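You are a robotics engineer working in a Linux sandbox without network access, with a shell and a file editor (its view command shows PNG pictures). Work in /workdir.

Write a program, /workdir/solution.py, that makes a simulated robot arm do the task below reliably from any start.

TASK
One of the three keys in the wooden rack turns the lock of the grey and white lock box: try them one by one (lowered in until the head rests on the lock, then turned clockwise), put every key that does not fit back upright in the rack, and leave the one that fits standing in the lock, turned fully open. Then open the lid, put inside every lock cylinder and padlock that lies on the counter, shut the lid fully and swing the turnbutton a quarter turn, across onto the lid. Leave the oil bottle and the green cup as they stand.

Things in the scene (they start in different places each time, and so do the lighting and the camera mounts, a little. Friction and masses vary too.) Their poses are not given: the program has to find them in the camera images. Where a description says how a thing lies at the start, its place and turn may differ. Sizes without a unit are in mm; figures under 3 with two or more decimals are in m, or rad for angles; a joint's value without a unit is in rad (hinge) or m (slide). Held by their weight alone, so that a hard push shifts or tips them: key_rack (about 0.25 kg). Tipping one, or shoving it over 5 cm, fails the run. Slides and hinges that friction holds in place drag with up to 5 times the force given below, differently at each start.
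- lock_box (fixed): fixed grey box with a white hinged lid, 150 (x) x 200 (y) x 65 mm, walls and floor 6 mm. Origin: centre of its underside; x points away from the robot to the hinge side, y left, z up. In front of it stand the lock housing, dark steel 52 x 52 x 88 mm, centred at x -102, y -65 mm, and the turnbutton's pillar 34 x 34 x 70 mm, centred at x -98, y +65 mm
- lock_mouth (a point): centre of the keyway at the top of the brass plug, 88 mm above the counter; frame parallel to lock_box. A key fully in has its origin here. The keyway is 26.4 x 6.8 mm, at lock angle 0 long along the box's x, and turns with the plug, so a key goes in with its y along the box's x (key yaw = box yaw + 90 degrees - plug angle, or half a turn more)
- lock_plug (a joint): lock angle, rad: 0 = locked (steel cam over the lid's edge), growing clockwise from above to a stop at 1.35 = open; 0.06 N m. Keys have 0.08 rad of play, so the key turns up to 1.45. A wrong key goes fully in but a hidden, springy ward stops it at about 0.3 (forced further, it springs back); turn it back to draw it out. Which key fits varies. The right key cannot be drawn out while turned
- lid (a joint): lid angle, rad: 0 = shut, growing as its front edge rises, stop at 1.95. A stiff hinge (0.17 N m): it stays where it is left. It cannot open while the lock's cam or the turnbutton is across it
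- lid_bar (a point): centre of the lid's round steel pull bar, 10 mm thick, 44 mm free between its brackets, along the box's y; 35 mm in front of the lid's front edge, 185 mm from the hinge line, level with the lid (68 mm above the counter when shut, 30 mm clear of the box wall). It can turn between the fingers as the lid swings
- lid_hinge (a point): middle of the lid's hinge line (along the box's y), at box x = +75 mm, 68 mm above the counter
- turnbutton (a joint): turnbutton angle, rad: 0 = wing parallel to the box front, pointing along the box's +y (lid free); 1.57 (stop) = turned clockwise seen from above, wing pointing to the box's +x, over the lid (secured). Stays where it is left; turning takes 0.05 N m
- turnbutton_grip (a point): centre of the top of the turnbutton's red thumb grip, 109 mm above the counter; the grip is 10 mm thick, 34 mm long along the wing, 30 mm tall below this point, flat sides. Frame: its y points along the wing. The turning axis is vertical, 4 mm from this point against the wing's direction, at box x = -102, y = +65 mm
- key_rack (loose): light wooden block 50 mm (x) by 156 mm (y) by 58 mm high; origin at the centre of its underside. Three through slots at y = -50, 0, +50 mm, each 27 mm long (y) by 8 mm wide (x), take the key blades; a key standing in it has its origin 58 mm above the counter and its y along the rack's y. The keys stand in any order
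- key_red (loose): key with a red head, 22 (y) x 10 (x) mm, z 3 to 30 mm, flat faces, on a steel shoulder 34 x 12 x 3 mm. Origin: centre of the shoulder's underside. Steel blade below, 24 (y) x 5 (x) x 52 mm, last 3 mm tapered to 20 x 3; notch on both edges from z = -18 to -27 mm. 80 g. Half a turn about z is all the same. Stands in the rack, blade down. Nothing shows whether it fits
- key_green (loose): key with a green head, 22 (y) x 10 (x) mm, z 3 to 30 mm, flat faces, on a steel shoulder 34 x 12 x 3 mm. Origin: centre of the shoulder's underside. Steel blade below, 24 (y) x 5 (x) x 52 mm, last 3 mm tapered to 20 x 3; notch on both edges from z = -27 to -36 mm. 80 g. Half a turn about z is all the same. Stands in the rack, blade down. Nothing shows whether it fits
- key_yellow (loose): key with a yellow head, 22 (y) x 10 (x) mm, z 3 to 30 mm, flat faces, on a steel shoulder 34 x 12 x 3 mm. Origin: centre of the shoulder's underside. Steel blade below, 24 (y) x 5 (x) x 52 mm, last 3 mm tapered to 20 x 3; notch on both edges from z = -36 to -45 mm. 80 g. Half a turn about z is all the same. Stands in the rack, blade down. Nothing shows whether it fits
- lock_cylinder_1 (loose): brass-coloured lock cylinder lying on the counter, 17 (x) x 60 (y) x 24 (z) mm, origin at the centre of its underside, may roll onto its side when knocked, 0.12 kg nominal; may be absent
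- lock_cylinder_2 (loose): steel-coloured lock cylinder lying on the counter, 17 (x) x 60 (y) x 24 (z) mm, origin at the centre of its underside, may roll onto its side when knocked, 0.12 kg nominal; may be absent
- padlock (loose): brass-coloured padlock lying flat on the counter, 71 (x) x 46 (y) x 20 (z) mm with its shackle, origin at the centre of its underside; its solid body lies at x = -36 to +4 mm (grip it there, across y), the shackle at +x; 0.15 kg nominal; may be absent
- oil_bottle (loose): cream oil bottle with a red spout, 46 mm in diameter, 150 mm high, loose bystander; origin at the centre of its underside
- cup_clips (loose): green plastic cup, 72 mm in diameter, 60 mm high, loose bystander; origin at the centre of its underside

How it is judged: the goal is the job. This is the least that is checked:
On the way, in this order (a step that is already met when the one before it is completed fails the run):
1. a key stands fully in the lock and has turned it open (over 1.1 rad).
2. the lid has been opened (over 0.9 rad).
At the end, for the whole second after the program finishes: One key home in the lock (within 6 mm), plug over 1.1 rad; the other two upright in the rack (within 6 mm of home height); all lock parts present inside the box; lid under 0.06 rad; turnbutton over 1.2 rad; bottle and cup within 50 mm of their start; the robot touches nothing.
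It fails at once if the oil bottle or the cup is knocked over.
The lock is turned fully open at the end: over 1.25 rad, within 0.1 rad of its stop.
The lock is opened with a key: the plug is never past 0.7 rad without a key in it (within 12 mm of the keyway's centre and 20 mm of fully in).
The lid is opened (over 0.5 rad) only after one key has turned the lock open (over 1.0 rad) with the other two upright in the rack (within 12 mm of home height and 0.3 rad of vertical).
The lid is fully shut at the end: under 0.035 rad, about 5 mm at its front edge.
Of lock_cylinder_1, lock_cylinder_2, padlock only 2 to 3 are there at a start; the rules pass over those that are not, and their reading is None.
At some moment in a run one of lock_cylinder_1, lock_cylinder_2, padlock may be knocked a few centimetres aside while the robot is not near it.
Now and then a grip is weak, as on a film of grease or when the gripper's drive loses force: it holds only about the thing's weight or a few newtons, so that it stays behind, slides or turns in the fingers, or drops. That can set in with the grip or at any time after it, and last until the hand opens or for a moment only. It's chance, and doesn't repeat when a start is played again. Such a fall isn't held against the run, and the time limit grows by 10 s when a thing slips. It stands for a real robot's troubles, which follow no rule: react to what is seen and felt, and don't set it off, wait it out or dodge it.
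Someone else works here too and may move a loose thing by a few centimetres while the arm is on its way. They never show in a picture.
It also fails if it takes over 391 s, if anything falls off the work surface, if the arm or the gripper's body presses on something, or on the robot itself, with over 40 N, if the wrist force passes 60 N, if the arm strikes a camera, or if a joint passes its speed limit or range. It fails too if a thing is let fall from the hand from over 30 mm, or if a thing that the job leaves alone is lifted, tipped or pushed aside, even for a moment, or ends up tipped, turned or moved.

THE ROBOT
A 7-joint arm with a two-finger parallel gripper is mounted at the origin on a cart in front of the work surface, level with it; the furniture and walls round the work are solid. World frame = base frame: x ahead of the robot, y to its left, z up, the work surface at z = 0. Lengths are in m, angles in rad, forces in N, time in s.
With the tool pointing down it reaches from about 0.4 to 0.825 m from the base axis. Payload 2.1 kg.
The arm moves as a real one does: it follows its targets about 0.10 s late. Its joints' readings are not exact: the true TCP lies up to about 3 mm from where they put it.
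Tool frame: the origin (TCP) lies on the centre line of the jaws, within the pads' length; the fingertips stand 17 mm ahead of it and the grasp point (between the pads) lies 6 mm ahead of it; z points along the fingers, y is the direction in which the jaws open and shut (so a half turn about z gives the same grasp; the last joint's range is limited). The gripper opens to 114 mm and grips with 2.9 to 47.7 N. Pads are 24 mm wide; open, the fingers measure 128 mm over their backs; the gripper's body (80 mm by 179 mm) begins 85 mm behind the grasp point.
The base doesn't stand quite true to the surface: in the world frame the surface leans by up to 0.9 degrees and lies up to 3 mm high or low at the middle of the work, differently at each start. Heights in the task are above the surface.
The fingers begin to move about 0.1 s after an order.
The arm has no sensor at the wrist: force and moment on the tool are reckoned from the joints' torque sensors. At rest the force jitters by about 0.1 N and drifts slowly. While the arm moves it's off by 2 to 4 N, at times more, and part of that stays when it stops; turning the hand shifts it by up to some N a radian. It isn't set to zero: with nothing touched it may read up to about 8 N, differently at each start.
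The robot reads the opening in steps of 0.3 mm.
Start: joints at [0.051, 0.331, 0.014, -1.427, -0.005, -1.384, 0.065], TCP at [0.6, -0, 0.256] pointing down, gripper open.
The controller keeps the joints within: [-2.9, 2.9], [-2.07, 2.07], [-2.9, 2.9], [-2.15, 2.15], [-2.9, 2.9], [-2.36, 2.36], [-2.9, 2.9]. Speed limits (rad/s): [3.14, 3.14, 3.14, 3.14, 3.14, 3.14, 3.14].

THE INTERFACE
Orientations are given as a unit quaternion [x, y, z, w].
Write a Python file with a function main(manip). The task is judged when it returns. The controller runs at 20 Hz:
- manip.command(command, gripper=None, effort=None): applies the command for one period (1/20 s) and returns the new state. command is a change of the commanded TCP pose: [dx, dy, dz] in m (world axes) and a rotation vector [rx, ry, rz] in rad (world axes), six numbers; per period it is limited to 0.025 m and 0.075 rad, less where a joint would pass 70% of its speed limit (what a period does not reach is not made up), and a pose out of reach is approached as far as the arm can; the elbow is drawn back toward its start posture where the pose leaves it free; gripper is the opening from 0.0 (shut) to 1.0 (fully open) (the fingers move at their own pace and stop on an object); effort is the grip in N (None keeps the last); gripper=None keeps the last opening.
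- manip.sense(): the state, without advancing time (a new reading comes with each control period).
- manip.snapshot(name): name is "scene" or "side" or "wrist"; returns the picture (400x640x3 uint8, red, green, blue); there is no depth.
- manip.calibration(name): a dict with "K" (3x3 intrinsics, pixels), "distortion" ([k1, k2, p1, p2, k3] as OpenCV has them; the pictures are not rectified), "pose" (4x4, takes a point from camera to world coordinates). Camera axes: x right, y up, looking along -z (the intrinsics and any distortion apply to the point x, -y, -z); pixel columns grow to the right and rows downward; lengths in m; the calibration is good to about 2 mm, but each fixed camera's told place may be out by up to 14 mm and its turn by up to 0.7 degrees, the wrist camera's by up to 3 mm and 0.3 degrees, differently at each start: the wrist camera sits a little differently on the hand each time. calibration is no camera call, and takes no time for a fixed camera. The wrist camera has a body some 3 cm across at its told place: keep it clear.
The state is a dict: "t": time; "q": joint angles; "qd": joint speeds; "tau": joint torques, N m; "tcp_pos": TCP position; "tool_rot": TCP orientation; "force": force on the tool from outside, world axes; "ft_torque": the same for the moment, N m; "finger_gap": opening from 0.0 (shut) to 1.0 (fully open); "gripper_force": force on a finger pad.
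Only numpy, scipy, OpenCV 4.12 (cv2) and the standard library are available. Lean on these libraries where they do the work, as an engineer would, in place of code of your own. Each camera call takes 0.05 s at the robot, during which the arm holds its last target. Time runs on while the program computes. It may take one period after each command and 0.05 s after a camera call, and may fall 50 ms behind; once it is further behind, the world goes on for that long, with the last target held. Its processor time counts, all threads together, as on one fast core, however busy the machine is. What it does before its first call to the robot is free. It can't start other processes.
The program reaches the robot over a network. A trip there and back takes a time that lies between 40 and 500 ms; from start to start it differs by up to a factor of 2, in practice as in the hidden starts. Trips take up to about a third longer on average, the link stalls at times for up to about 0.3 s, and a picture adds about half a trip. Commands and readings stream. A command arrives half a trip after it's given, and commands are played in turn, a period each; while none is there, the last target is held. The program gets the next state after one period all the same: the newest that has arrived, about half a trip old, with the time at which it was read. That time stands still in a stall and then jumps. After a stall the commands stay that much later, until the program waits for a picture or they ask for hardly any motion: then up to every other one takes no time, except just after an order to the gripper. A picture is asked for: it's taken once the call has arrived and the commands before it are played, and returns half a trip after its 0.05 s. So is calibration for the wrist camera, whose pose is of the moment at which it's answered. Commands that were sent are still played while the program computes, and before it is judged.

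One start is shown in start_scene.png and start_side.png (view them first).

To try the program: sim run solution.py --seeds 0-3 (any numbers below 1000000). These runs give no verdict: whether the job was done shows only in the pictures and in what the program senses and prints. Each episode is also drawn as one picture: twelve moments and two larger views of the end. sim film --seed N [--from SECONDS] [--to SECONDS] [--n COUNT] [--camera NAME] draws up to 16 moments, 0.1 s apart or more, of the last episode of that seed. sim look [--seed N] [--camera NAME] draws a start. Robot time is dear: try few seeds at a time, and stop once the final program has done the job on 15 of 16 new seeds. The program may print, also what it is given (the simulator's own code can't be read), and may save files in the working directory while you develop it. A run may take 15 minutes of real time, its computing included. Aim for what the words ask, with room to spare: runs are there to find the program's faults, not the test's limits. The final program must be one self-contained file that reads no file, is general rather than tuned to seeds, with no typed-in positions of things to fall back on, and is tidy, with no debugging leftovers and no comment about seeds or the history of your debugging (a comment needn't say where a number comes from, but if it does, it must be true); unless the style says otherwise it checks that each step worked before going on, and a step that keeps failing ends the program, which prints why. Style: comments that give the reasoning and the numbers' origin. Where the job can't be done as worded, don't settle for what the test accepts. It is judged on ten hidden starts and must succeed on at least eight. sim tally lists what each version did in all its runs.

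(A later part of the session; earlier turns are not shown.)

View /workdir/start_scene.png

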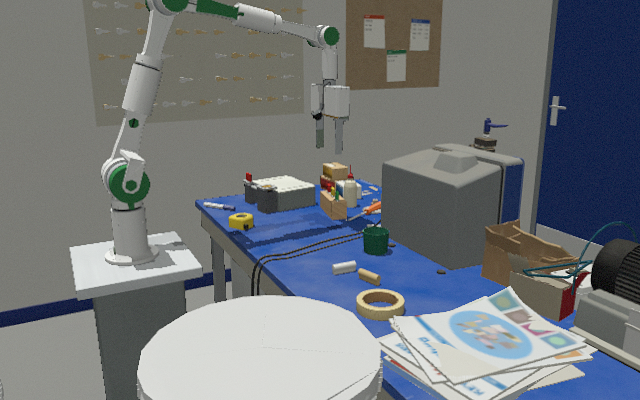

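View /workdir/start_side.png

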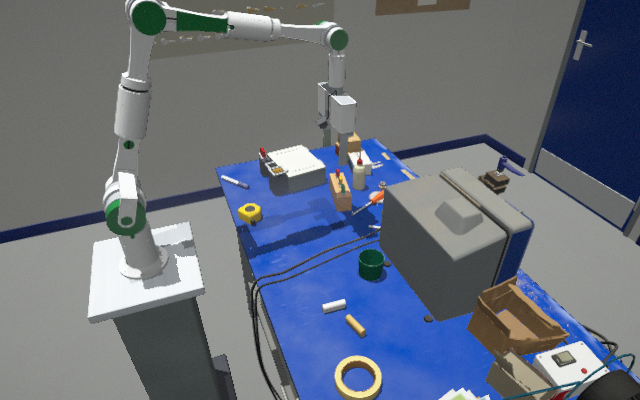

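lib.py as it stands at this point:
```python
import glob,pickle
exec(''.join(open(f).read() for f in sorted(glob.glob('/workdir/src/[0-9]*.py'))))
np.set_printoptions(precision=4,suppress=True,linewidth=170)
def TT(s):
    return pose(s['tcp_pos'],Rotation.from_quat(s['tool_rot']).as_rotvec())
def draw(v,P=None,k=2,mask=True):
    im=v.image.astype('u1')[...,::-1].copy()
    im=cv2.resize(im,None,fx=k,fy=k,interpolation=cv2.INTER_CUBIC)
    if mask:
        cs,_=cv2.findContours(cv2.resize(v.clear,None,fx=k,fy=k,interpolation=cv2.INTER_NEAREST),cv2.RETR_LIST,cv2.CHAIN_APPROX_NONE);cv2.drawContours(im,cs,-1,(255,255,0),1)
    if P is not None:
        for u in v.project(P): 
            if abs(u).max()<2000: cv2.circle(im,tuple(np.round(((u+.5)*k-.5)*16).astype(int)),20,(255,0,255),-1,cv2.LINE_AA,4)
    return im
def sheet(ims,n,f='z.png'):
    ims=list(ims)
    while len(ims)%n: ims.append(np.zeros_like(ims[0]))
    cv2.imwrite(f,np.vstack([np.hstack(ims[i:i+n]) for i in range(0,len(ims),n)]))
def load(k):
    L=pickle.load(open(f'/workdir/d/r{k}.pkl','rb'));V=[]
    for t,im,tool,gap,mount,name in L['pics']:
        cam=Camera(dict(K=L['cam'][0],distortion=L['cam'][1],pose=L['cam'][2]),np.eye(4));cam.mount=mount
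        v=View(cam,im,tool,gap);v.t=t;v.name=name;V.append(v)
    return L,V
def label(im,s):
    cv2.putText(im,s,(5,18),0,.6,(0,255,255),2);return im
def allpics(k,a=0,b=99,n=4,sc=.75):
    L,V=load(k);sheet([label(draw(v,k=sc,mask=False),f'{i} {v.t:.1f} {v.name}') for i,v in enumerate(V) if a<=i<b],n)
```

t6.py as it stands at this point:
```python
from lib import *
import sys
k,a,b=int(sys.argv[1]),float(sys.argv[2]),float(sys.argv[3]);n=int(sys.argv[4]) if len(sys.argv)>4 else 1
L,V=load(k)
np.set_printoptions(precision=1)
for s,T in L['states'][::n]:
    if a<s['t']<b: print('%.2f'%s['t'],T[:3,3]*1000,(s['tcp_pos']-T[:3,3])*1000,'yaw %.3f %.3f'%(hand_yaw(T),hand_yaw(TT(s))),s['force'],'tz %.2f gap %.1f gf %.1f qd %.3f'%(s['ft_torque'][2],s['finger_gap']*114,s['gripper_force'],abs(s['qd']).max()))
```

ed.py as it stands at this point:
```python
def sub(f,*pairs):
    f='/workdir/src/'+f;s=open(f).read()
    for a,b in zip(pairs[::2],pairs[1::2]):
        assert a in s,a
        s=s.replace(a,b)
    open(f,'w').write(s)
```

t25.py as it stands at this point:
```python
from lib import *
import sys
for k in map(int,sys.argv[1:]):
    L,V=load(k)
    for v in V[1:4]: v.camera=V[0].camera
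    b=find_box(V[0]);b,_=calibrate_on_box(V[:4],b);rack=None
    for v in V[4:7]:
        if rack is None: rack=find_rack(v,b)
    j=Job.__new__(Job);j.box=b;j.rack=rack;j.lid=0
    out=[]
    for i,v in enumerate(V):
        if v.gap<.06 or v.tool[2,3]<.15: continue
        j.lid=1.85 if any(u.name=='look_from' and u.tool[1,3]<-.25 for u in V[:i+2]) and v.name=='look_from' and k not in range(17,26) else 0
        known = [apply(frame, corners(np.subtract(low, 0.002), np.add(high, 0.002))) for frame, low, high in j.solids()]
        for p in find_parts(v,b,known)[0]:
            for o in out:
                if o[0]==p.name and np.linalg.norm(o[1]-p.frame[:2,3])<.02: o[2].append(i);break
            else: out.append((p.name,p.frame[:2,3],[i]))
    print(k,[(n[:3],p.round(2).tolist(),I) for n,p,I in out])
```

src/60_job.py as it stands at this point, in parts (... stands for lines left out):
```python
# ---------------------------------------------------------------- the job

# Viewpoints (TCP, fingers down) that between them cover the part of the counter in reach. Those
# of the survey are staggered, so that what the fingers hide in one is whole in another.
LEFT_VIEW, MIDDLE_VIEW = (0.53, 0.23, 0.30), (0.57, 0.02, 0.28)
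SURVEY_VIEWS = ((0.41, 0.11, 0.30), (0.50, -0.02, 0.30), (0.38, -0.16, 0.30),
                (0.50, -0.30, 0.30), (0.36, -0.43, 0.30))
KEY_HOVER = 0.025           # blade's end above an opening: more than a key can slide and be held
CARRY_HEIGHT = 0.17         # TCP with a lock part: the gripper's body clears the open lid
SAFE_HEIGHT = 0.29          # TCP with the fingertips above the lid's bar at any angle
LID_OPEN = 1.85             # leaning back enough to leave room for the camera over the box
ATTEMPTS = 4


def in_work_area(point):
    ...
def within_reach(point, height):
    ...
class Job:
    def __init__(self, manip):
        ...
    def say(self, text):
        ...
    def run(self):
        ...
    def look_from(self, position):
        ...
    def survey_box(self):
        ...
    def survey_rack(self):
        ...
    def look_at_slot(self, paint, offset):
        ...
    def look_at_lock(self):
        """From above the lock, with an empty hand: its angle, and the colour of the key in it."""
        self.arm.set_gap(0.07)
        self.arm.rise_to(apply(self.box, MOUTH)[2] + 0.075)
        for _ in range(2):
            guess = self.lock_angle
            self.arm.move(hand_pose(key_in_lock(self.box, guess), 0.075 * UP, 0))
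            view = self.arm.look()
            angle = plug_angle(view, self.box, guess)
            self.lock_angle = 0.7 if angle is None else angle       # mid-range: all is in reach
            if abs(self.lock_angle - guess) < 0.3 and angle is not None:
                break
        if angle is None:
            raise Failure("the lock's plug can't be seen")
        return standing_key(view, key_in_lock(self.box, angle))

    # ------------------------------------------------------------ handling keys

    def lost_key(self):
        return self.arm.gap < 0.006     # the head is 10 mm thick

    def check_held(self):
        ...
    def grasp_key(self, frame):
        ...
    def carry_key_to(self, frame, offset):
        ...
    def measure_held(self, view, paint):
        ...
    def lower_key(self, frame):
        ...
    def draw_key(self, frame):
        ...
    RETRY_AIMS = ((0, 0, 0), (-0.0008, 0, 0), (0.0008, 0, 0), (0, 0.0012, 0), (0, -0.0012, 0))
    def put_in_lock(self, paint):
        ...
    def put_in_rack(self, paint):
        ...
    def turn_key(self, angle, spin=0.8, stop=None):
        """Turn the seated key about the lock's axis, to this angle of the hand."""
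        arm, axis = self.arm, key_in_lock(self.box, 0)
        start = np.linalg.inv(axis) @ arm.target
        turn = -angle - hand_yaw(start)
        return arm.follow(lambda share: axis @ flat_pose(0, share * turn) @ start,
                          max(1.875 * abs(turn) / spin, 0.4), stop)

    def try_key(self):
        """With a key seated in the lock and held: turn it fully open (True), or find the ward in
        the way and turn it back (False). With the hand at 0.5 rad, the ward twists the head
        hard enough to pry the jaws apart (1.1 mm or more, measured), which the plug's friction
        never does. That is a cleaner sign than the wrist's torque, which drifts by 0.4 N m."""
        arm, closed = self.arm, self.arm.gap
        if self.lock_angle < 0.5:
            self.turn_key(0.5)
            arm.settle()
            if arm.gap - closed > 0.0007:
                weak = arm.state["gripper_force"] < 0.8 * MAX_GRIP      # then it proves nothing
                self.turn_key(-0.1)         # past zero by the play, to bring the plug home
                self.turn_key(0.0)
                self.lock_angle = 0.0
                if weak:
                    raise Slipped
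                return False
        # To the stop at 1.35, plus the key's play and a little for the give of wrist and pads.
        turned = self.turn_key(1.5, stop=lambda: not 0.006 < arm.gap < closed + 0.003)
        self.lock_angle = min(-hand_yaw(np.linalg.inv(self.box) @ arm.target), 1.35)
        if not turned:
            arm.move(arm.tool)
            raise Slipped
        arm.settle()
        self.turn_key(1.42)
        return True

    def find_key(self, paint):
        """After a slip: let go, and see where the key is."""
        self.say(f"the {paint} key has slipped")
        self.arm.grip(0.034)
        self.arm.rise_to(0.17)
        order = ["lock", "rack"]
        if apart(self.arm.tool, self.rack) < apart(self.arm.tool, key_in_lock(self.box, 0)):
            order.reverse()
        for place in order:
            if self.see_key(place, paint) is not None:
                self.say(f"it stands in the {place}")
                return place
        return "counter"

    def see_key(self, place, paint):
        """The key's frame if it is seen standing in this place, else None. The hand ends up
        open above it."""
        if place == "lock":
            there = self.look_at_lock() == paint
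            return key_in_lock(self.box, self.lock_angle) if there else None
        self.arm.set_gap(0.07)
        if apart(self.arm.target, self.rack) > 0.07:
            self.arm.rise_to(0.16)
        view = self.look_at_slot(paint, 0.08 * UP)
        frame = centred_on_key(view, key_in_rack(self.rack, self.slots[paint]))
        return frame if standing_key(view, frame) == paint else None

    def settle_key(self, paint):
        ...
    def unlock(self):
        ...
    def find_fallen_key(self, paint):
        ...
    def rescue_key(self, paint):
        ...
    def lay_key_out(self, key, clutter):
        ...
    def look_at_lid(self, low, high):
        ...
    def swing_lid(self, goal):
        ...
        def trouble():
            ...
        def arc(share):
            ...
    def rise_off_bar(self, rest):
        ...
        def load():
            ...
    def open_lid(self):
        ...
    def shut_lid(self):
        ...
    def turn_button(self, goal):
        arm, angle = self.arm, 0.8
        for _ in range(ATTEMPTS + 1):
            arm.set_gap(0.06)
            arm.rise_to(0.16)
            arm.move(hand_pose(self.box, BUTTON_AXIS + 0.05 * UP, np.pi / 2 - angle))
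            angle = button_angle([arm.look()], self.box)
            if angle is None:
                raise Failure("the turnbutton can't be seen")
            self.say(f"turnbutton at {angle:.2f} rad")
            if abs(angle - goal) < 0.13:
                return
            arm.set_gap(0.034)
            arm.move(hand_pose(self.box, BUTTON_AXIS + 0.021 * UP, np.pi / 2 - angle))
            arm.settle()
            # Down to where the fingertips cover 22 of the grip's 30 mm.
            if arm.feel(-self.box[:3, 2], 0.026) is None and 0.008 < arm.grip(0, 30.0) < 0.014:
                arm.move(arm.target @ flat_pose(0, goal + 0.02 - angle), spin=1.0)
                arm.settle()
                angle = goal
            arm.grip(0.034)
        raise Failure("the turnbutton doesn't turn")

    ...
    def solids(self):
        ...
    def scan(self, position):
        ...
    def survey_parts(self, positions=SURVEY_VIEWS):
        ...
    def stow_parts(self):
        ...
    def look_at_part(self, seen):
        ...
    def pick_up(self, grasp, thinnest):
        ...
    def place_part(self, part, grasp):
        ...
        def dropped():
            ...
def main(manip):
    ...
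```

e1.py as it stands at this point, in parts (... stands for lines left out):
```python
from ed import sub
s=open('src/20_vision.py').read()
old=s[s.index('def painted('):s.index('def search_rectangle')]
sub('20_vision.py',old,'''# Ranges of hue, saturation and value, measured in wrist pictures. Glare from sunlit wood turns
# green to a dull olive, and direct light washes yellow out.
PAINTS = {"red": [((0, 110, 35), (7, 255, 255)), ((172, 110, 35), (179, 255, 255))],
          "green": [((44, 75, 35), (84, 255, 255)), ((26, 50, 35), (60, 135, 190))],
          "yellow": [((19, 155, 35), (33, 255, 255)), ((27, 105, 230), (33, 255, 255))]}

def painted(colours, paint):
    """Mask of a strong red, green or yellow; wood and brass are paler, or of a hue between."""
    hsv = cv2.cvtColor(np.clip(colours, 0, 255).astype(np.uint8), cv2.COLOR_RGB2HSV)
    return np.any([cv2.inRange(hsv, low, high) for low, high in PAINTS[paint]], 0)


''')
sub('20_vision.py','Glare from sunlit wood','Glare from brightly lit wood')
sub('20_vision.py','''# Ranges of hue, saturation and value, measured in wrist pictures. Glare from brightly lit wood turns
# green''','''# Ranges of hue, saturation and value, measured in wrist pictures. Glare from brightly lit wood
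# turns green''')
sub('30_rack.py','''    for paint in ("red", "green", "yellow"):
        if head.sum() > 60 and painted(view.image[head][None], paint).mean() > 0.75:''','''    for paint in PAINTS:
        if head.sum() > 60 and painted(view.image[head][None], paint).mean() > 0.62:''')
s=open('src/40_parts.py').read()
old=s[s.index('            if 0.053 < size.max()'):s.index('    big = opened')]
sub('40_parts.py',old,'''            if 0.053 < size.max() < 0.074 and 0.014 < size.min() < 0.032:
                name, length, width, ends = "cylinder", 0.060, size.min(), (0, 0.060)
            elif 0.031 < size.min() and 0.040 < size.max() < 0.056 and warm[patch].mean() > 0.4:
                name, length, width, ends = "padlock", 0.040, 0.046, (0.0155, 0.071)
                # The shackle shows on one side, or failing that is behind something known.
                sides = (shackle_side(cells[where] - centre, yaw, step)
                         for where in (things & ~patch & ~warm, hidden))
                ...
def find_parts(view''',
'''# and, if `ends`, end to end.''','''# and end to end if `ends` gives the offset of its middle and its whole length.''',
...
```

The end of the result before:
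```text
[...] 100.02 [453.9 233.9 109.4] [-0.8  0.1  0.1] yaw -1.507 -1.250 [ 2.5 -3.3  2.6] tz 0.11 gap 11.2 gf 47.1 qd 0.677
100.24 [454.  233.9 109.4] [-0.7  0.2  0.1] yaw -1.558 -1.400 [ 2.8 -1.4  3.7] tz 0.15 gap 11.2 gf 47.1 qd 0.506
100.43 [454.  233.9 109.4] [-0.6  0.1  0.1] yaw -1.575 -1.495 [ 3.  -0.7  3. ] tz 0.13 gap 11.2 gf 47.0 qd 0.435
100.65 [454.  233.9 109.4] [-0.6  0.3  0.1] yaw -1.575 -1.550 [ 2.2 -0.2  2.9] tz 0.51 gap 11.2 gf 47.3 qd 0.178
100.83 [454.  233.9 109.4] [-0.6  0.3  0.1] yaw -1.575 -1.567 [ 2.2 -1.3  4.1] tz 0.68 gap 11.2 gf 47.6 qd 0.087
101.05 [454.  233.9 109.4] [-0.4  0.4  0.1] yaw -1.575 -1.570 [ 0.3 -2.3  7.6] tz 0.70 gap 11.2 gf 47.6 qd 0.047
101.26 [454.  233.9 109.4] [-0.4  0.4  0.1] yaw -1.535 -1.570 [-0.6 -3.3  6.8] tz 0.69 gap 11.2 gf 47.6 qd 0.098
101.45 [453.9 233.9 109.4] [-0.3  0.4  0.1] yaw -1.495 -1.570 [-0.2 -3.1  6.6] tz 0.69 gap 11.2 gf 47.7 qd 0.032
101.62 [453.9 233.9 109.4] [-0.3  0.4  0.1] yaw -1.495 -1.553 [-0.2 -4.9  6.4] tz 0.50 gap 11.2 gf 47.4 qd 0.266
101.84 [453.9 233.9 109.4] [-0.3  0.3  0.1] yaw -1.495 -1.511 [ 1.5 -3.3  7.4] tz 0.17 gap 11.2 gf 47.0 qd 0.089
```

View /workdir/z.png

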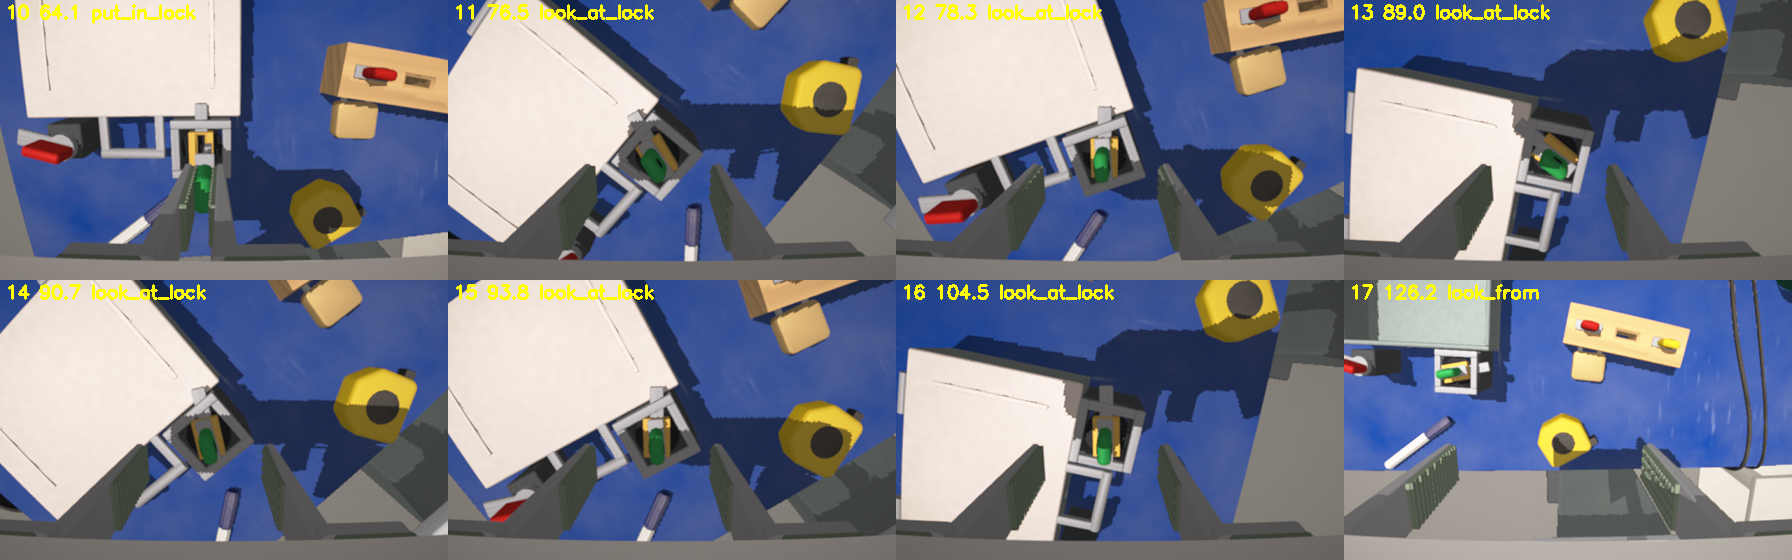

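```bash
cd /workdir && cat > t30.py <<'EOF'
from lib import *
import sys
R=[]
for k in list(range(9,17))+list(range(18,55)):
    L,V=load(k);S=L['states']
    try:
        for v in V[1:4]: v.camera=V[0].camera
        b=find_box(V[0]);b,_=calibrate_on_box(V[:4],b);B=np.linalg.inv(b)
    except Exception: continue
    T=np.array([-hand_yaw(B@g) for _,g in S]);A=np.array([-hand_yaw(B@TT(s)) for s,_ in S]);P=apply(B,[s['tcp_pos'] for s,_ in S])-MOUTH
    G=np.array([s['finger_gap']*114 for s,_ in S]);Z=np.array([s['ft_torque'][2] for s,_ in S]);F=np.array([s['gripper_force'] for s,_ in S]);t=np.array([s['t'] for s,_ in S])
    at=(abs(T-.5)<.002)&(np.hypot(P[:,0],P[:,1])<.006)&(P[:,2]<.035)&(G<14)
    for e in np.where(at[:-1]&~at[1:]&np.r_[[False]*5,at[:-6]])[0]:
        s=e
        while at[s]:s-=1
        while T[s-1]<T[s]-1e-5:s-=1
        mid=[i for i in range(s,e) if .06<A[i]<.25]
        fit=T[e:e+60].max()>1.3
        late=[i for i in range(e,min(e+70,len(T))) if .6<A[i]<1.1 and fit]
        R.append((fit,k,t[e],A[s],G[s],G[e]-G[s],Z[e-2:e+1].mean()-Z[s-2:s+1].mean(),Z[e-2:e+1].mean()-(Z[mid].mean() if mid else np.nan),F[e]-F[s],F[e],(Z[late].max()-Z[e]) if late else np.nan,(G[late].max()-G[s]) if late else np.nan))
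print('fit log t a0 gap0 dgap dtz dtz_mid dgf gf late_dtz late_dgap')
for r in sorted(R): print(int(r[0]),r[1],*['%6.2f'%x for x in r[2:]])
EOF
python3 t30.py
```

```text
fit log t a0 gap0 dgap dtz dtz_mid dgf gf late_dtz late_dgap
0 12  36.20   0.20   9.76   1.15   0.83   0.85   0.96  47.95    nan    nan
0 12  72.26   0.20   9.76   1.15   0.94   0.95   1.33  48.34    nan    nan
0 13  34.27   0.20   9.76   1.15   1.33   1.26   0.79  47.78    nan    nan
0 13  69.77   0.20   9.76   1.15   1.35   1.29   1.12  48.12    nan    nan
0 13 104.48   0.20   9.76   0.00   0.42   0.27   0.01  47.00    nan    nan
0 14  33.91   0.20   9.76   1.15   1.12   1.07   0.09  47.08    nan    nan
0 15  35.59   0.20   9.76   1.15   0.71   0.70   0.89  47.88    nan    nan
0 15  71.35   0.20   9.76   1.15   0.99   0.96   0.01  47.01    nan    nan
0 19  52.97  -0.01   9.76   1.15   1.12   1.17   1.26  48.15    nan    nan
0 27  33.60  -0.01   9.76   1.15   0.78   0.86   0.88  47.84    nan    nan
0 27  67.05  -0.02   9.76   1.15   1.17   1.03   0.97  47.94    nan    nan
0 28  36.20  -0.00   9.76   0.86   1.45   1.39   0.01  47.00    nan    nan
0 28  69.97   0.00   9.76   0.86   0.96   1.08   1.85  48.85    nan    nan
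0 29  34.58  -0.01   9.76   1.15   1.63   0.98   0.76  47.75    nan    nan
0 29  69.84  -0.00   9.76   1.15   0.86   0.89   0.09  47.09    nan    nan
0 33  38.71  -0.00   9.76   1.44   0.91   0.82   0.16  47.15    nan    nan
0 37  34.88  -0.00   9.76   0.86   1.20   1.29   1.77  48.76    nan    nan
0 37  68.67   0.00   9.76   1.15   0.42   0.29   0.57  47.56    nan    nan
0 39  36.83  -0.01  10.05   1.15   0.66   0.49  28.92  49.07    nan    nan
0 39  73.10   0.00   9.76   0.86   0.93   0.73   0.02  47.01    nan    nan
0 40  37.30  -0.00  10.05   1.44   0.96   0.70  30.85  49.15    nan    nan
0 40  72.05  -0.01   9.76   1.15   0.81   0.77   0.55  47.55    nan    nan
0 42  34.76  -0.01   9.76   1.15   0.85   0.87   0.62  47.61    nan    nan
0 42  69.12  -0.01   9.76   0.86   1.16   1.09   1.89  48.88    nan    nan
0 43  37.51  -0.00   9.76   1.15   1.08   1.09   1.58  48.54    nan    nan
0 43  79.52   0.01   9.76   1.44   1.10   0.87   0.13  47.13    nan    nan
0 44  42.47  -0.01  10.05   2.30   0.26   0.43  -0.05  27.05    nan    nan
0 44  51.83  -0.00   9.76   1.15   0.99   0.78   0.01  47.01    nan    nan
0 44  85.15   0.01   9.76   1.15   0.89   0.69   0.96  47.94    nan    nan
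0 45  34.86  -0.01   9.76   1.15   1.16   0.85   0.06  47.05    nan    nan
0 45  68.48  -0.01   9.76   1.15   1.37   0.94   0.06  47.04    nan    nan
0 46  32.74  -0.00   9.76   1.15   0.68   0.56   0.11  47.11    nan    nan
0 48  43.17  -0.01   9.76   1.44   1.02   0.60   0.13  47.09    nan    nan
0 50  36.08  -0.00   9.76   0.86   1.38   1.25   0.02  47.00    nan    nan
0 50  71.54  -0.00   9.76   1.15   1.01   0.96   0.78  47.77    nan    nan
0 53  34.52  -0.00   9.76   1.15   0.79   0.60   0.76  47.74    nan    nan
0 54  36.02  -0.00   9.76   1.15   1.09   0.96   0.86  47.84    nan    nan
0 54  71.66  -0.01   9.76   0.57   1.34   1.25   1.59  48.57    nan    nan
1 9  34.86   0.20   9.76   0.00  -0.06  -0.06   0.00  46.96  -0.00   0.00
1 10  34.99   0.20   9.76   0.00  -0.19  -0.06   0.00  46.99  -0.11   0.00
1 11  38.03   0.20   9.76   0.00  -0.13  -0.10   0.01  46.99   0.10   0.00
1 12 110.33   0.20   9.76   0.00  -0.04  -0.04   0.00  46.99   0.12   0.00
1 14  68.38   0.20   9.76   0.00  -0.04  -0.08   0.00  46.99   0.38   0.00
1 15 105.89   0.20   9.76   0.00  -0.03  -0.06   0.00  47.00   0.08   0.00
1 16  39.03   0.19  10.05   0.00   0.16   0.15   0.02  17.83   0.26   0.00
1 18  53.11  -0.00   9.76   0.00  -0.41  -0.51  -0.00  46.97   0.23   0.00
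1 24 127.47   0.00   9.76   0.00   0.29  -0.03   0.01  46.98   0.35   0.00
1 25 129.97   0.00   9.76   0.00  -0.25  -0.25   0.03  46.99   0.45   0.00
1 26  37.05  -0.01   9.76   0.00   0.37   0.13   0.00  46.94   0.15   0.00
1 27 101.88   0.02   9.76   0.00   0.03  -0.13   0.00  46.99   0.34   0.00
1 28 104.37   0.01   9.76   0.00  -0.20  -0.16  -0.00  46.98   0.21   0.00
1 29 104.79  -0.01   9.76   0.00   0.40   0.03   0.01  47.01   0.65   0.00
1 30  37.05  -0.01   9.76   0.00   0.37   0.13   0.00  46.94   0.15   0.00
1 31  34.44   0.01   9.76   0.00   0.37   0.07   0.00  46.99   0.42   0.00
1 32  33.96  -0.01   9.76   0.00   0.02  -0.14   0.00  46.96   0.18   0.00
1 33  78.38   0.00   9.76   0.00   0.39   0.13   0.01  47.00   0.39   0.00
1 34  34.61   0.01   9.76   0.00   0.24   0.00   0.01  47.01   0.45   0.00
1 35  33.96  -0.01   9.76   0.00   0.03  -0.14   0.00  46.97   0.16   0.00
1 36  37.10  -0.01   9.76   0.00   0.38   0.17   0.00  47.00   0.20   0.00
1 38  34.61   0.01   9.76   0.00   0.24   0.00   0.01  47.01   0.45   0.00
1 39 107.92   0.00   9.76   0.00   0.52   0.25   0.01  47.01  -0.13   0.00
1 40 105.94  -0.01   9.76   0.00  -0.26  -0.17  -0.00  46.98   0.22   0.00
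1 41  36.23  -0.01  10.05   0.00   0.48   0.36  -0.38  11.01  -0.13   0.00
1 42 102.78   0.04   9.76   0.00  -0.14  -0.36   0.00  47.00   0.20   0.00
1 43 112.57   0.01   9.76   0.00   0.30  -0.00   0.01  47.00   0.00   0.00
1 44 117.82  -0.01   9.76   0.00   0.18   0.21   0.01  46.98   0.00   0.00
1 45 108.99  -0.00   9.76   0.00   0.36   0.26   0.01  47.00   0.39   0.00
1 46  64.73  -0.00   9.76   0.00  -0.56  -0.31   0.01  46.99   0.59   0.00
1 47  48.48  -0.01   9.76   0.00   0.09  -0.00   0.01  47.00   0.03   0.00
1 48  77.79   0.01   9.76   0.00  -0.30  -0.45   0.01  46.99   0.34   0.00
1 50 107.86  -0.01   9.76   0.00   0.09  -0.02   0.00  46.98   0.14   0.00
1 51  32.55   0.00   9.76   0.00   0.34   0.52   0.01  46.99   0.50   0.00
1 52  32.12  -0.00   9.76   0.00   0.37   0.02   0.01  47.00   0.02   0.00
1 54  83.34   0.35  10.91   0.57   0.71    nan   1.85  47.82   0.36   1.15
1 54  98.28   0.49  11.20   0.00   0.02    nan   0.01  46.14   0.25   0.29
```

```bash
cd /workdir && python3 -c "
from lib import *
L,V=load(25);L,W=load(33)
sheet([label(draw(v,k=1,mask=False),f'25 {v.t:.0f} {v.name}') for v in [V[4]]+V[-2:]]+[label(draw(v,k=1,mask=False),f'33 {v.t:.0f} {v.name}') for v in W if v.name in ('look_at_lock','put_in_lock')][:3],3)
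"; python3 t6.py 25 116 133 8; python3 t6.py 33 36 39.5 6
```

View /workdir/z.png

```text
116.30 [434.3 251.  117.5] [-0.2 -0.5  1.9] yaw 1.481 1.481 [2.3 2.  3.8] tz 0.25 gap 21.5 gf 46.8 qd 0.010
116.71 [434.3 251.  115.1] [-0.2 -0.5  1.9] yaw 1.481 1.481 [2.1 2.5 4.9] tz 0.21 gap 21.5 gf 46.8 qd 0.010
117.07 [434.3 251.  112.7] [-0.2 -0.5  2.9] yaw 1.481 1.481 [3.3 2.  5.7] tz 0.35 gap 21.5 gf 46.8 qd 0.002
117.51 [434.3 251.  110.3] [-0.2 -0.6  5. ] yaw 1.481 1.482 [ 1.1  4.2 11.7] tz 0.01 gap 21.5 gf 46.8 qd 0.010
117.89 [434.3 251.  116.1] [ 0.  -0.6 -1. ] yaw 1.481 1.485 [ 1.1  4.1 13. ] tz -0.02 gap 21.5 gf 46.8 qd 0.010
118.30 [434.3 251.  116.1] [-1.5  1.9 -3. ] yaw 1.481 1.486 [1.8 5.2 1. ] tz 0.14 gap 39.9 gf 0.0 qd 0.033
118.71 [435.7 265.1 131.4] [ -2.  -13.3 -15.7] yaw 1.481 1.483 [1.2 5.9 1.7] tz 0.05 gap 39.9 gf 0.0 qd 0.009
119.12 [438.4 291.6 160.5] [  1.6 -13.2  -8.6] yaw 1.481 1.475 [3.9 4.7 2.5] tz 0.37 gap 39.9 gf 0.0 qd 0.351
119.49 [438.4 291.6 190. ] [ -0.3  -0.8 -23.4] yaw 1.481 1.480 [ 2.8  6.7 -0.7] tz 0.24 gap 39.9 gf 0.0 qd 0.173
119.89 [438.3 290.4 189.5] [-0.3  1.8 -0.2] yaw 1.449 1.482 [3.2 4.8 1.8] tz 0.31 gap 47.4 gf 0.0 qd 0.010
120.31 [437.6 283.  186.2] [-0.2  6.7  2.5] yaw 1.238 1.409 [2.3 5.3 1.7] tz 0.14 gap 70.1 gf 0.0 qd 0.264
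120.72 [436.5 269.  180. ] [ 2.  10.9  5.7] yaw 0.840 1.130 [3.3 5.9 0.8] tz 0.05 gap 70.1 gf 0.0 qd 0.539
121.11 [435.2 253.1 173. ] [ 3.8 10.4  7.1] yaw 0.388 0.715 [1.5 5.2 4.1] tz -0.42 gap 70.1 gf 0.0 qd 0.768
121.50 [434.2 241.3 167.8] [4.4 5.3 6.6] yaw 0.050 0.278 [0.3 3.4 2.1] tz -0.51 gap 70.1 gf 0.0 qd 0.841
121.92 [433.8 236.6 165.7] [2.7 1.2 4.4] yaw -0.083 -0.016 [-1.2  4.9  1.9] tz -0.73 gap 70.1 gf 0.0 qd 0.524
122.32 [433.8 236.4 165.6] [ 0.7 -0.   1.4] yaw -0.090 -0.090 [-1.1  5.7  2.7] tz -0.77 gap 70.1 gf 0.0 qd 0.093
123.12 [433.8 236.4 165.6] [ 0.  -0.1  0. ] yaw -0.090 -0.090 [0.2 5.4 2.2] tz -0.78 gap 70.1 gf 0.0 qd 0.002
123.53 [432.9 236.6 141. ] [ 1.1 -0.  23.2] yaw -0.092 -0.090 [1.3 5.3 3.2] tz -0.78 gap 58.6 gf 0.0 qd 0.105
123.93 [432.8 236.6 140.6] [-0.1  0.1  0.4] yaw -0.092 -0.092 [-1.   3.5  2.8] tz -0.49 gap 33.9 gf 0.0 qd 0.051
124.33 [432.8 236.6 140.6] [-0.2 -0.1 -1.2] yaw -0.092 -0.092 [-1.8  4.   2.7] tz -0.55 gap 33.9 gf 0.0 qd 0.045
124.72 [432.8 236.6 136.1] [0.1 0.  4.1] yaw -0.092 -0.092 [-1.5  4.4  2.8] tz -0.63 gap 33.9 gf 0.0 qd 0.040
125.12 [432.7 236.6 130.1] [0.2 0.1 5.8] yaw -0.092 -0.092 [-0.9  5.2  3.2] tz -0.74 gap 33.9 gf 0.0 qd 0.038
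125.53 [432.7 236.6 124.1] [ 0.  -0.   4.4] yaw -0.092 -0.092 [-0.6  5.1  2.4] tz -0.73 gap 33.9 gf 0.0 qd 0.035
125.92 [432.6 236.7 118.1] [ 0.  -0.   4.3] yaw -0.092 -0.092 [-0.6  5.6  1.5] tz -0.80 gap 33.9 gf 0.0 qd 0.033
126.30 [432.6 236.7 114.6] [ 0.  -0.   2.2] yaw -0.092 -0.092 [-0.   4.1  1.5] tz -0.62 gap 33.9 gf 0.0 qd 0.034
126.72 [432.6 236.7 114.6] [-0.  -0.  -0.3] yaw -0.092 -0.092 [0.2 5.1 2. ] tz -0.74 gap 33.9 gf 0.0 qd 0.015
127.13 [432.6 236.7 114.6] [-0.2 -0.1 -0.9] yaw -0.092 -0.092 [0.4 4.6 2.5] tz -0.69 gap 12.6 gf 0.0 qd 0.014
127.53 [432.6 236.7 114.6] [-0.2 -0.1 -0.4] yaw -0.095 -0.092 [-0.2  3.5  1.5] tz -0.49 gap 9.8 gf 47.0 qd 0.012
127.92 [432.6 236.8 114.6] [-0.1 -0.1 -0. ] yaw -0.265 -0.113 [-0.2  4.1  0.8] tz -0.61 gap 9.8 gf 47.0 qd 0.227
128.32 [432.7 237.  114.6] [-0.6 -0.3  0.2] yaw -0.540 -0.330 [ 2.5  7.8 -0.7] tz -0.69 gap 9.8 gf 47.0 qd 0.713
128.72 [432.7 237.  114.6] [-0.7  0.1  0.3] yaw -0.592 -0.529 [1.1 7.8 1. ] tz 0.43 gap 10.3 gf 47.0 qd 0.355
129.13 [432.7 237.  114.6] [-0.2 -0.2  1.9] yaw -0.592 -0.588 [ 0.2  8.  11. ] tz 0.08 gap 10.1 gf 47.0 qd 0.026
129.53 [432.7 237.  114.6] [ 0.3 -0.4  4.8] yaw -0.592 -0.614 [-3.4  6.4 25. ] tz -0.80 gap 9.8 gf 47.0 qd 0.022
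129.93 [432.7 237.  114.6] [ 0.3 -0.4  5.6] yaw -0.592 -0.614 [-3.9  6.  25.3] tz -0.87 gap 9.8 gf 47.0 qd 0.019
130.32 [432.8 237.1 114.6] [ 0.4 -0.4  5.7] yaw -0.643 -0.617 [-5.1  5.  24. ] tz -0.72 gap 9.8 gf 47.0 qd 0.050
130.71 [432.9 237.2 114.6] [ 0.2 -0.5  5.8] yaw -0.845 -0.696 [-3.8  7.2 25.2] tz -0.92 gap 9.8 gf 47.0 qd 0.415
131.12 [433.1 237.3 114.6] [-0.1 -0.5  6. ] yaw -1.151 -0.940 [-3.1  7.8 22.8] tz -0.64 gap 9.8 gf 47.0 qd 0.713
131.52 [433.3 237.4 114.6] [-0.2 -0.4  6. ] yaw -1.431 -1.245 [-3.2  5.7 22.2] tz -0.32 gap 9.8 gf 47.0 qd 0.738
131.91 [433.4 237.4 114.6] [-0.1 -0.4  6. ] yaw -1.575 -1.495 [-1.8  7.  22.6] tz -0.34 gap 9.8 gf 47.0 qd 0.466
132.33 [433.4 237.4 114.6] [-0.1 -0.2  6. ] yaw -1.592 -1.587 [-2.9  7.3 22.7] tz 0.50 gap 10.1 gf 47.0 qd 0.075
132.68 [433.4 237.4 114.6] [-0.  -0.1  6. ] yaw -1.592 -1.591 [-3.7  6.3 23.2] tz 0.45 gap 10.1 gf 47.0 qd 0.040
36.12 [431.9 236.7 113.9] [ 0.  -0.   1.8] yaw -0.089 -0.089 [0.9 4.4 2. ] tz -0.66 gap 9.8 gf 47.0 qd 0.014
36.42 [431.9 236.7 112.1] [ 0.  -0.   2.9] yaw -0.089 -0.088 [1.  5.7 6.4] tz -0.83 gap 9.8 gf 47.0 qd 0.003
36.72 [431.9 236.7 115.8] [-0.   0.  -0.9] yaw -0.089 -0.088 [-0.8  5.  13.4] tz -0.80 gap 9.8 gf 47.0 qd 0.001
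37.02 [431.9 236.8 115.8] [ 0.1 -0.  -0.8] yaw -0.141 -0.088 [-0.2  5.9  9.1] tz -0.83 gap 9.8 gf 47.0 qd 0.002
37.30 [432.  237.1 115.8] [ 0.1 -0.2 -0.8] yaw -0.340 -0.125 [-0.2  5.7  9.4] tz -0.80 gap 9.8 gf 47.0 qd 0.383
37.62 [432.1 237.3 115.8] [-0.1 -0.4 -0.8] yaw -0.540 -0.328 [-0.3  6.5  6.8] tz -0.64 gap 9.8 gf 47.0 qd 0.727
37.92 [432.2 237.4 115.8] [-0.1 -0.3 -0.8] yaw -0.592 -0.496 [-1.   7.8  5.9] tz 0.22 gap 10.1 gf 47.0 qd 0.384
38.18 [432.2 237.4 115.8] [-0.1 -0.2 -0.8] yaw -0.592 -0.566 [0.7 6.9 3.4] tz 0.52 gap 10.6 gf 47.0 qd 0.109
38.51 [432.2 237.4 115.8] [-0.2 -0.3 -0.6] yaw -0.592 -0.592 [1.4 7.4 2.4] tz 0.12 gap 11.2 gf 47.2 qd 0.017
38.83 [432.2 237.4 115.8] [-0.1 -0.2 -0.7] yaw -0.579 -0.592 [1.1 6.8 4.9] tz 0.09 gap 11.2 gf 47.1 qd 0.020
39.10 [432.1 237.2 115.8] [ 0.  -0.1 -0.6] yaw -0.455 -0.583 [ 1.2  5.5 -0.2] tz 0.14 gap 10.9 gf 47.1 qd 0.131
39.37 [432.  236.9 115.8] [-0.   0.1 -0.5] yaw -0.234 -0.500 [ 1.3  6.7 -0.8] tz -0.56 gap 10.3 gf 46.2 qd 0.486
```

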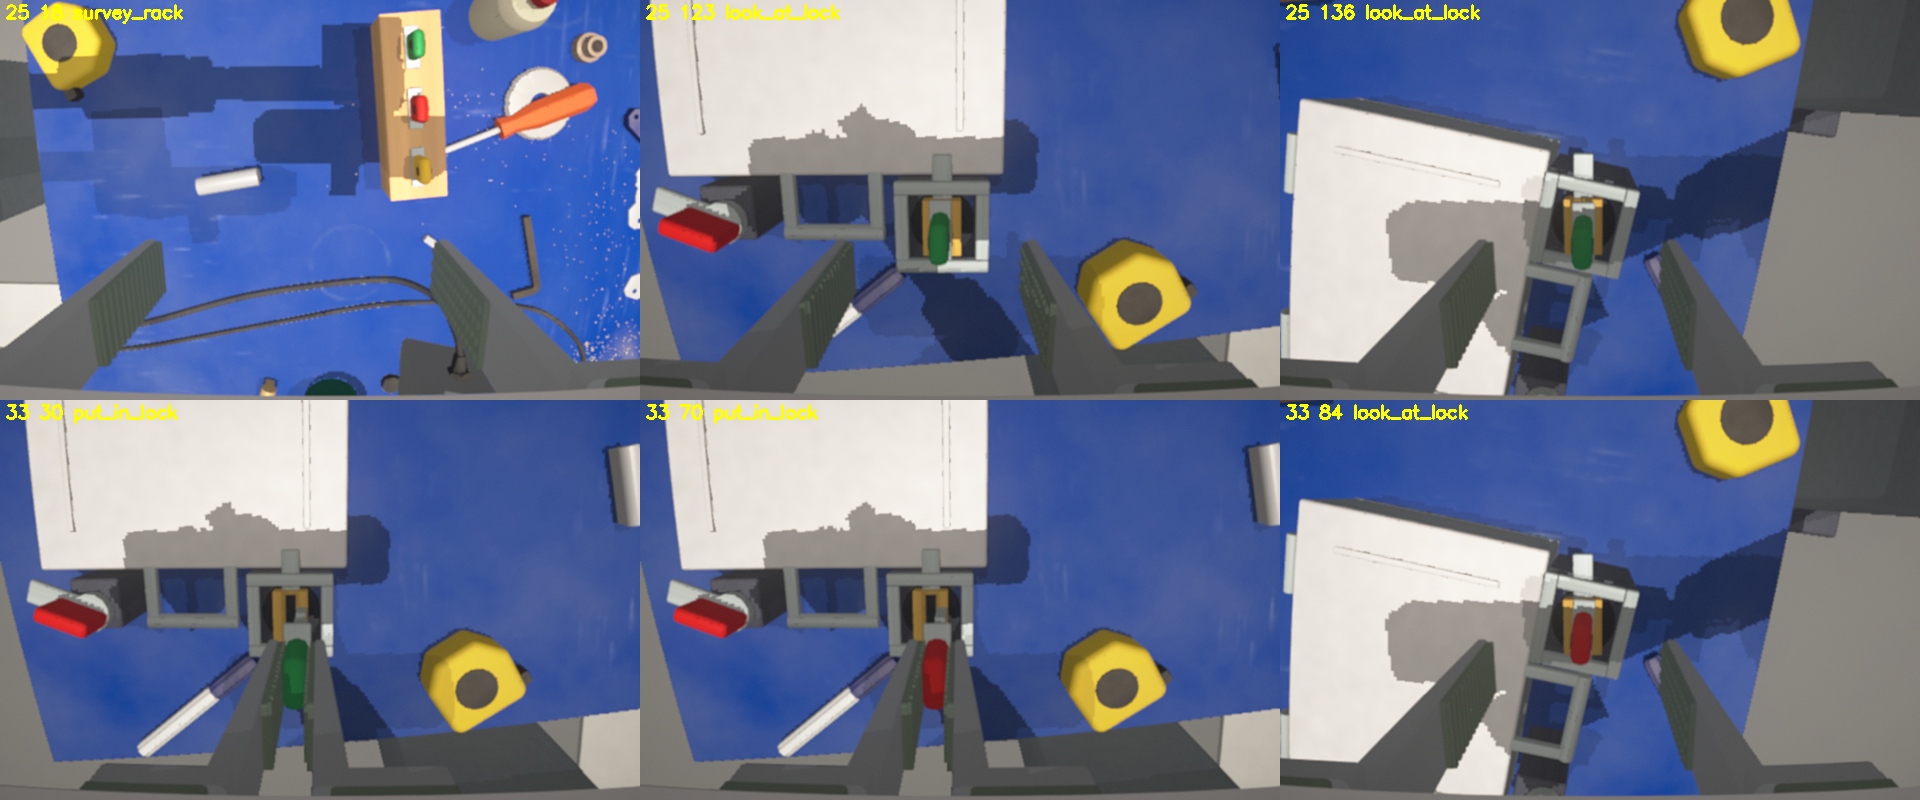

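```bash
cd /workdir && python3 - <<'EOF'
s=open('t30.py').read()
a=s.index("        R.append(");
s=s[:a]+'''        I=[i for i in range(s,min(e+70,len(T)) if fit else e) if A[i]<1.1]
        if fit: I=[i for i in I if i<=s+np.argmax(A[s:s+200]>1.1)]
        I=np.array(I);sc=(G[I]-G[s])/.5+(Z[I]-Z[s])/1.5+(P[I,2]-P[s,2])/.003
        R.append((fit,k,t[e],sc.max(),sc[I<=e].max(),A[I][np.argmax(sc>1.2)],(P[I,2]-P[s,2]).max()*1e3,F[I].min()))
for f in (0,1):
  print('fit',f,'log t score score_by_0.5 trip_angle lift mingf')
  Q=sorted([r for r in R if r[0]==f],key=lambda r:r[3])
  for r in (Q[:7] if f==0 else Q[-10:]): print(r[1],*['%6.2f'%x for x in r[2:]])
print(np.sort([r[5] for r in R if not r[0]]).round(2))
'''
open('t31.py','w').write(s)
EOF
python3 t31.py; python3 -c "
from lib import *
allpics(53,7,14,n=4,sc=.7)"
```

View /workdir/z.png

```text
fit 0 log t score score_by_0.5 trip_angle lift mingf
13 104.48   0.39   0.39   0.20   0.02  47.00
54  71.66   2.07   2.07   0.38   0.13  46.98
28  69.97   2.44   2.44   0.40   0.20  47.00
42  69.12   2.56   2.56   0.44   0.12  46.99
37  34.88   2.58   2.58   0.39   0.15  46.99
39  73.10   2.59   2.59   0.35   0.18  46.99
50  36.08   2.69   2.69   0.38   0.13  46.98
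fit 1 log t score score_by_0.5 trip_angle lift mingf
54  98.28   0.71   0.01   0.49   0.11  46.02
50 107.86   0.78   0.14  -0.01   1.88  46.98
33  78.38   0.79   0.40   0.00   1.29  46.99
43 112.57   0.86   0.37   0.01   2.04  46.99
39 107.92   0.89   0.44   0.00   1.89  47.00
41  36.23   0.94   0.94  -0.01   1.64  10.62
51  32.55   1.02   0.33   0.00   1.39  46.98
29 104.79   1.35   0.51   0.99   1.94  47.00
25 129.97   2.32   2.29   0.36   6.65  46.95
54  83.34   3.00   2.15   0.45   1.71  45.85
[0.2  0.34 0.35 0.35 0.35 0.37 0.37 0.37 0.38 0.38 0.38 0.38 0.38 0.38 0.38 0.38 0.38 0.38 0.38 0.38 0.39 0.39 0.39 0.39 0.4  0.4  0.4  0.4  0.4  0.4  0.41 0.41 0.42
 0.42 0.42 0.42 0.43 0.44]
```

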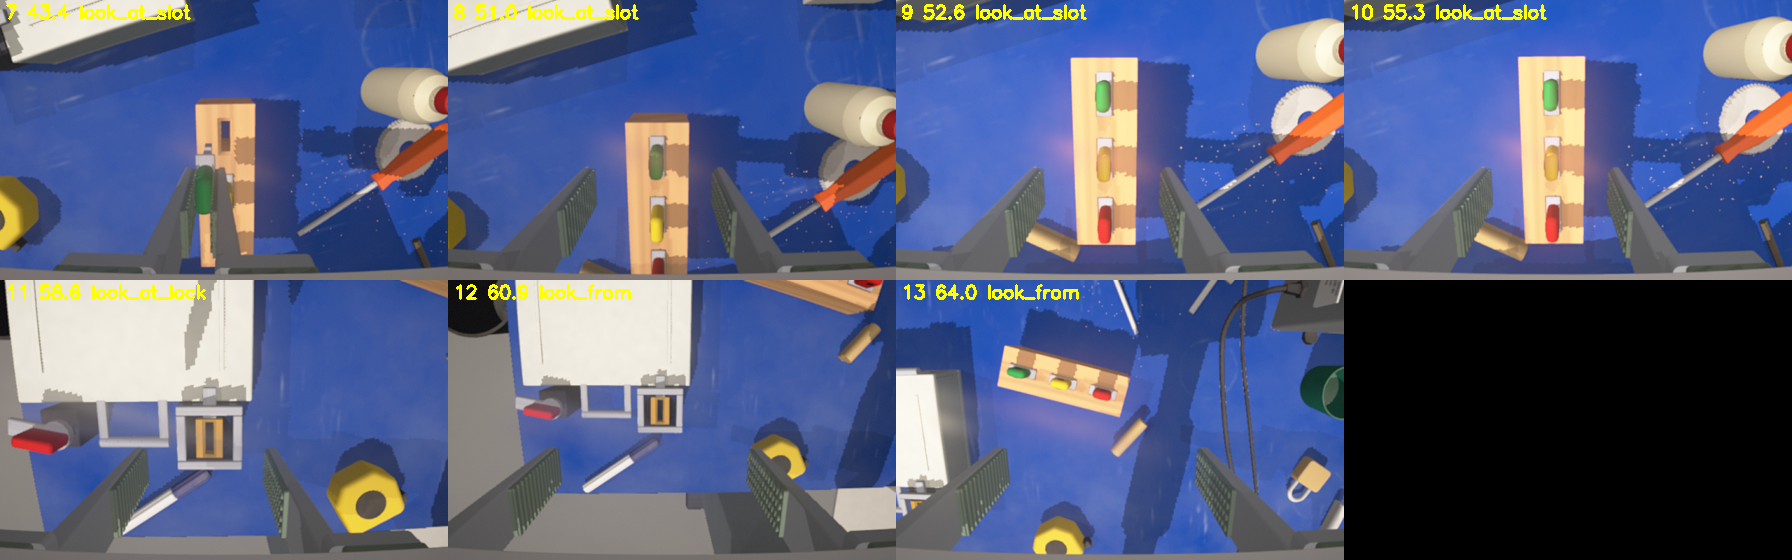

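```bash
cd /workdir && cat > e1.py <<'EOF'
from ed import sub
s=open('src/60_job.py').read()
old=s[s.index('    def try_key(self):'):s.index('    def find_key(self')]
sub('60_job.py',old,'''    def turn_key_back(self):
        self.turn_key(-0.1)         # past zero by the play, to bring the plug home
        self.turn_key(0.0)
        self.lock_angle = 0.0

    def try_key(self):
        """With a key seated in the lock and held: turn it fully open (True), or find the ward in
        the way and turn it back (False), before it can be forced past."""
        arm = self.arm
        if 0.1 < self.lock_angle < 1.1:     # after a slip, the test starts afresh
            self.turn_key_back()
            arm.settle()
        closed, before, grips = arm.gap, arm.state, []

        def resists():
            """The ward pries the jaws apart, twists the wrist and may lift the key. Each sign
            alone is unsure, but so weighted their sum measured about 1 at most with the right
            key, and 2 or more with a wrong one at 0.5 rad."""
            grips.append(arm.state["gripper_force"])
            signs = ((arm.gap - closed) / 0.0005
                     + (arm.state["ft_torque"][2] - before["ft_torque"][2]) / 1.5
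                     + (arm.state["tcp_pos"][2] - before["tcp_pos"][2]) / 0.006)
            return signs > 1.4 and -hand_yaw(np.linalg.inv(self.box) @ arm.tool) < 1.1

        # The pause lets the arm and its readings catch up with the order.
        free = self.lock_angle > 1.1 or (self.turn_key(0.5, stop=resists) and
                                         arm.follow(lambda _: arm.target, arm.trip + 0.8, resists))
        # To the stop at 1.35, plus the key's play and a little for the give of wrist and pads.
        if free and self.turn_key(1.5, stop=resists):
            arm.settle()
            self.turn_key(1.42)
            self.lock_angle = 1.35
            return True
        self.turn_key_back()
        if min(grips) < 0.8 * MAX_GRIP:     # weak jaws give way to the plug's friction too
            raise Slipped
        return False

''',
'''        view = self.look_at_slot(paint, 0.08 * UP)
        frame = centred_on_key(view, key_in_rack(self.rack, self.slots[paint]))
        return frame if standing_key(view, frame) == paint else None
''','''        for offset in SECOND_LOOKS:
            view = self.look_at_slot(paint, 0.08 * UP + offset)
            frame = centred_on_key(view, key_in_rack(self.rack, self.slots[paint]))
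            if standing_key(view, frame) == paint:
                return frame
        return None
''',
'''        if angle is None:
            raise Failure("the lock's plug can't be seen")
        return standing_key(view, key_in_lock(self.box, angle))
''','''        if angle is None:
            raise Failure("the lock's plug can't be seen")
        frame = key_in_lock(self.box, angle)
        for offset in SECOND_LOOKS[1:]:
            if standing_key(view, frame) is None:
                self.arm.move(hand_pose(frame, 0.075 * UP + offset, 0))
                view = self.arm.look()
        return standing_key(view, frame)
''',
'''KEY_HOVER = 0.025 ''','''# A smudge on the lens can dull a key's colour, so a key that isn't seen is looked for twice more.
SECOND_LOOKS = ((0, 0, 0), (0.03, 0, 0), (-0.02, -0.012, 0))
KEY_HOVER = 0.025 ''')
sub('20_vision.py','''measured in wrist pictures. Glare from brightly lit wood
# turns green to a dull olive, and direct light washes yellow out.''','''measured in wrist pictures. Haze on the lens mixes wood
# into green, to a dull olive, and direct light washes yellow out.''')
sub('40_parts.py','''            if 0.053 < size.max() < 0.074 and 0.014 < size.min() < 0.032:''','''            if 0.053 < size.max() < 0.074 and 0.014 < size.min() < 0.032 and neck == 7:''')
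EOF
python3 e1.py; python3 t25.py $(seq 9 50) > b.txt; diff a.txt b.txt; python3 - <<'EOF'
from lib import *
for k,ts in ((53,(184.6,189,192.4,196.4,200.2)),(25,(107.2,110.2)),(24,(107.7,)),(21,(114,117.4,120.5,123.3,126.2))):
    L,V=load(k);S=L['states'];t=np.array([s['t'] for s,_ in S])
    for v in V[1:4]: v.camera=V[0].camera
    b=find_box(V[0]);b,_=calibrate_on_box(V[:4],b)
    F=np.array([s['force'] for s,_ in S])@b[:3,:3];P=apply(np.linalg.inv(b),[g[:3,3] for _,g in S])-MOUTH
    for T in ts:
        a=(t>T-1.3)&(t<T-.7);c=(t>T-.1)&(t<T+.15);print(k,T,(P[a].mean(0)*1e3).round(1),(F[c].mean(0)-F[a].mean(0)).round(1))
EOF
```

```text
16c16
< 24 [('cyl', [0.47, 0.0], [0, 4, 6, 8, 9, 10, 11, 12, 14, 16, 17, 18, 21]), ('pad', [0.51, -0.49], [13]), ('pad', [0.48, -0.47], [14, 19])]
---
> 24 [('cyl', [0.47, 0.0], [0, 4, 6, 8, 9, 10, 11, 12, 14, 16, 17, 18, 21]), ('pad', [0.51, -0.49], [13]), ('pad', [0.48, -0.47], [14, 15, 19])]
36c36
< 44 [('cyl', [0.49, -0.03], [0, 4, 20, 21, 25]), ('cyl', [0.51, -0.03], [19]), ('pad', [0.48, -0.32], [21, 22, 23, 24])]
---
> 44 [('cyl', [0.49, -0.03], [0, 4, 20, 21, 25]), ('cyl', [0.51, -0.03], [19]), ('pad', [0.48, -0.32], [20, 21, 22, 23, 24])]
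53 184.6 [-2.3 15.  81.7] [ 1.1  0.1 10.3]
53 189 [-3.9 15.  81.6] [-1.8  4.1 12. ]
53 192.4 [-0.7 15.  81. ] [-0.4  3.  11.8]
53 196.4 [-2.3 17.4 82.1] [0.1 1.5 7.7]
53 200.2 [-2.3 12.6 82.9] [-1.3 -0.   9.3]
25 107.2 [-2.  14.4 79.4] [-1.   1.3  8.2]
25 110.2 [-3.6 14.4 81.1] [-0.8  2.1  7.2]
24 107.7 [-2.  14.1 69.8] [-2.3  3.5 11.5]
21 114 [-1.5 14.  78.9] [-1.1  3.3 10.6]
21 117.4 [-1.5 16.5 77. ] [-0.1  1.9  8.9]
21 120.5 [-1.5 11.5 77. ] [ 0.6  1.4 12. ]
21 123.3 [-1.5 19.  81.5] [0.2 0.6 6.1]
21 126.2 [-1.5  9.  79.3] [-0.6  1.1 10.8]
```

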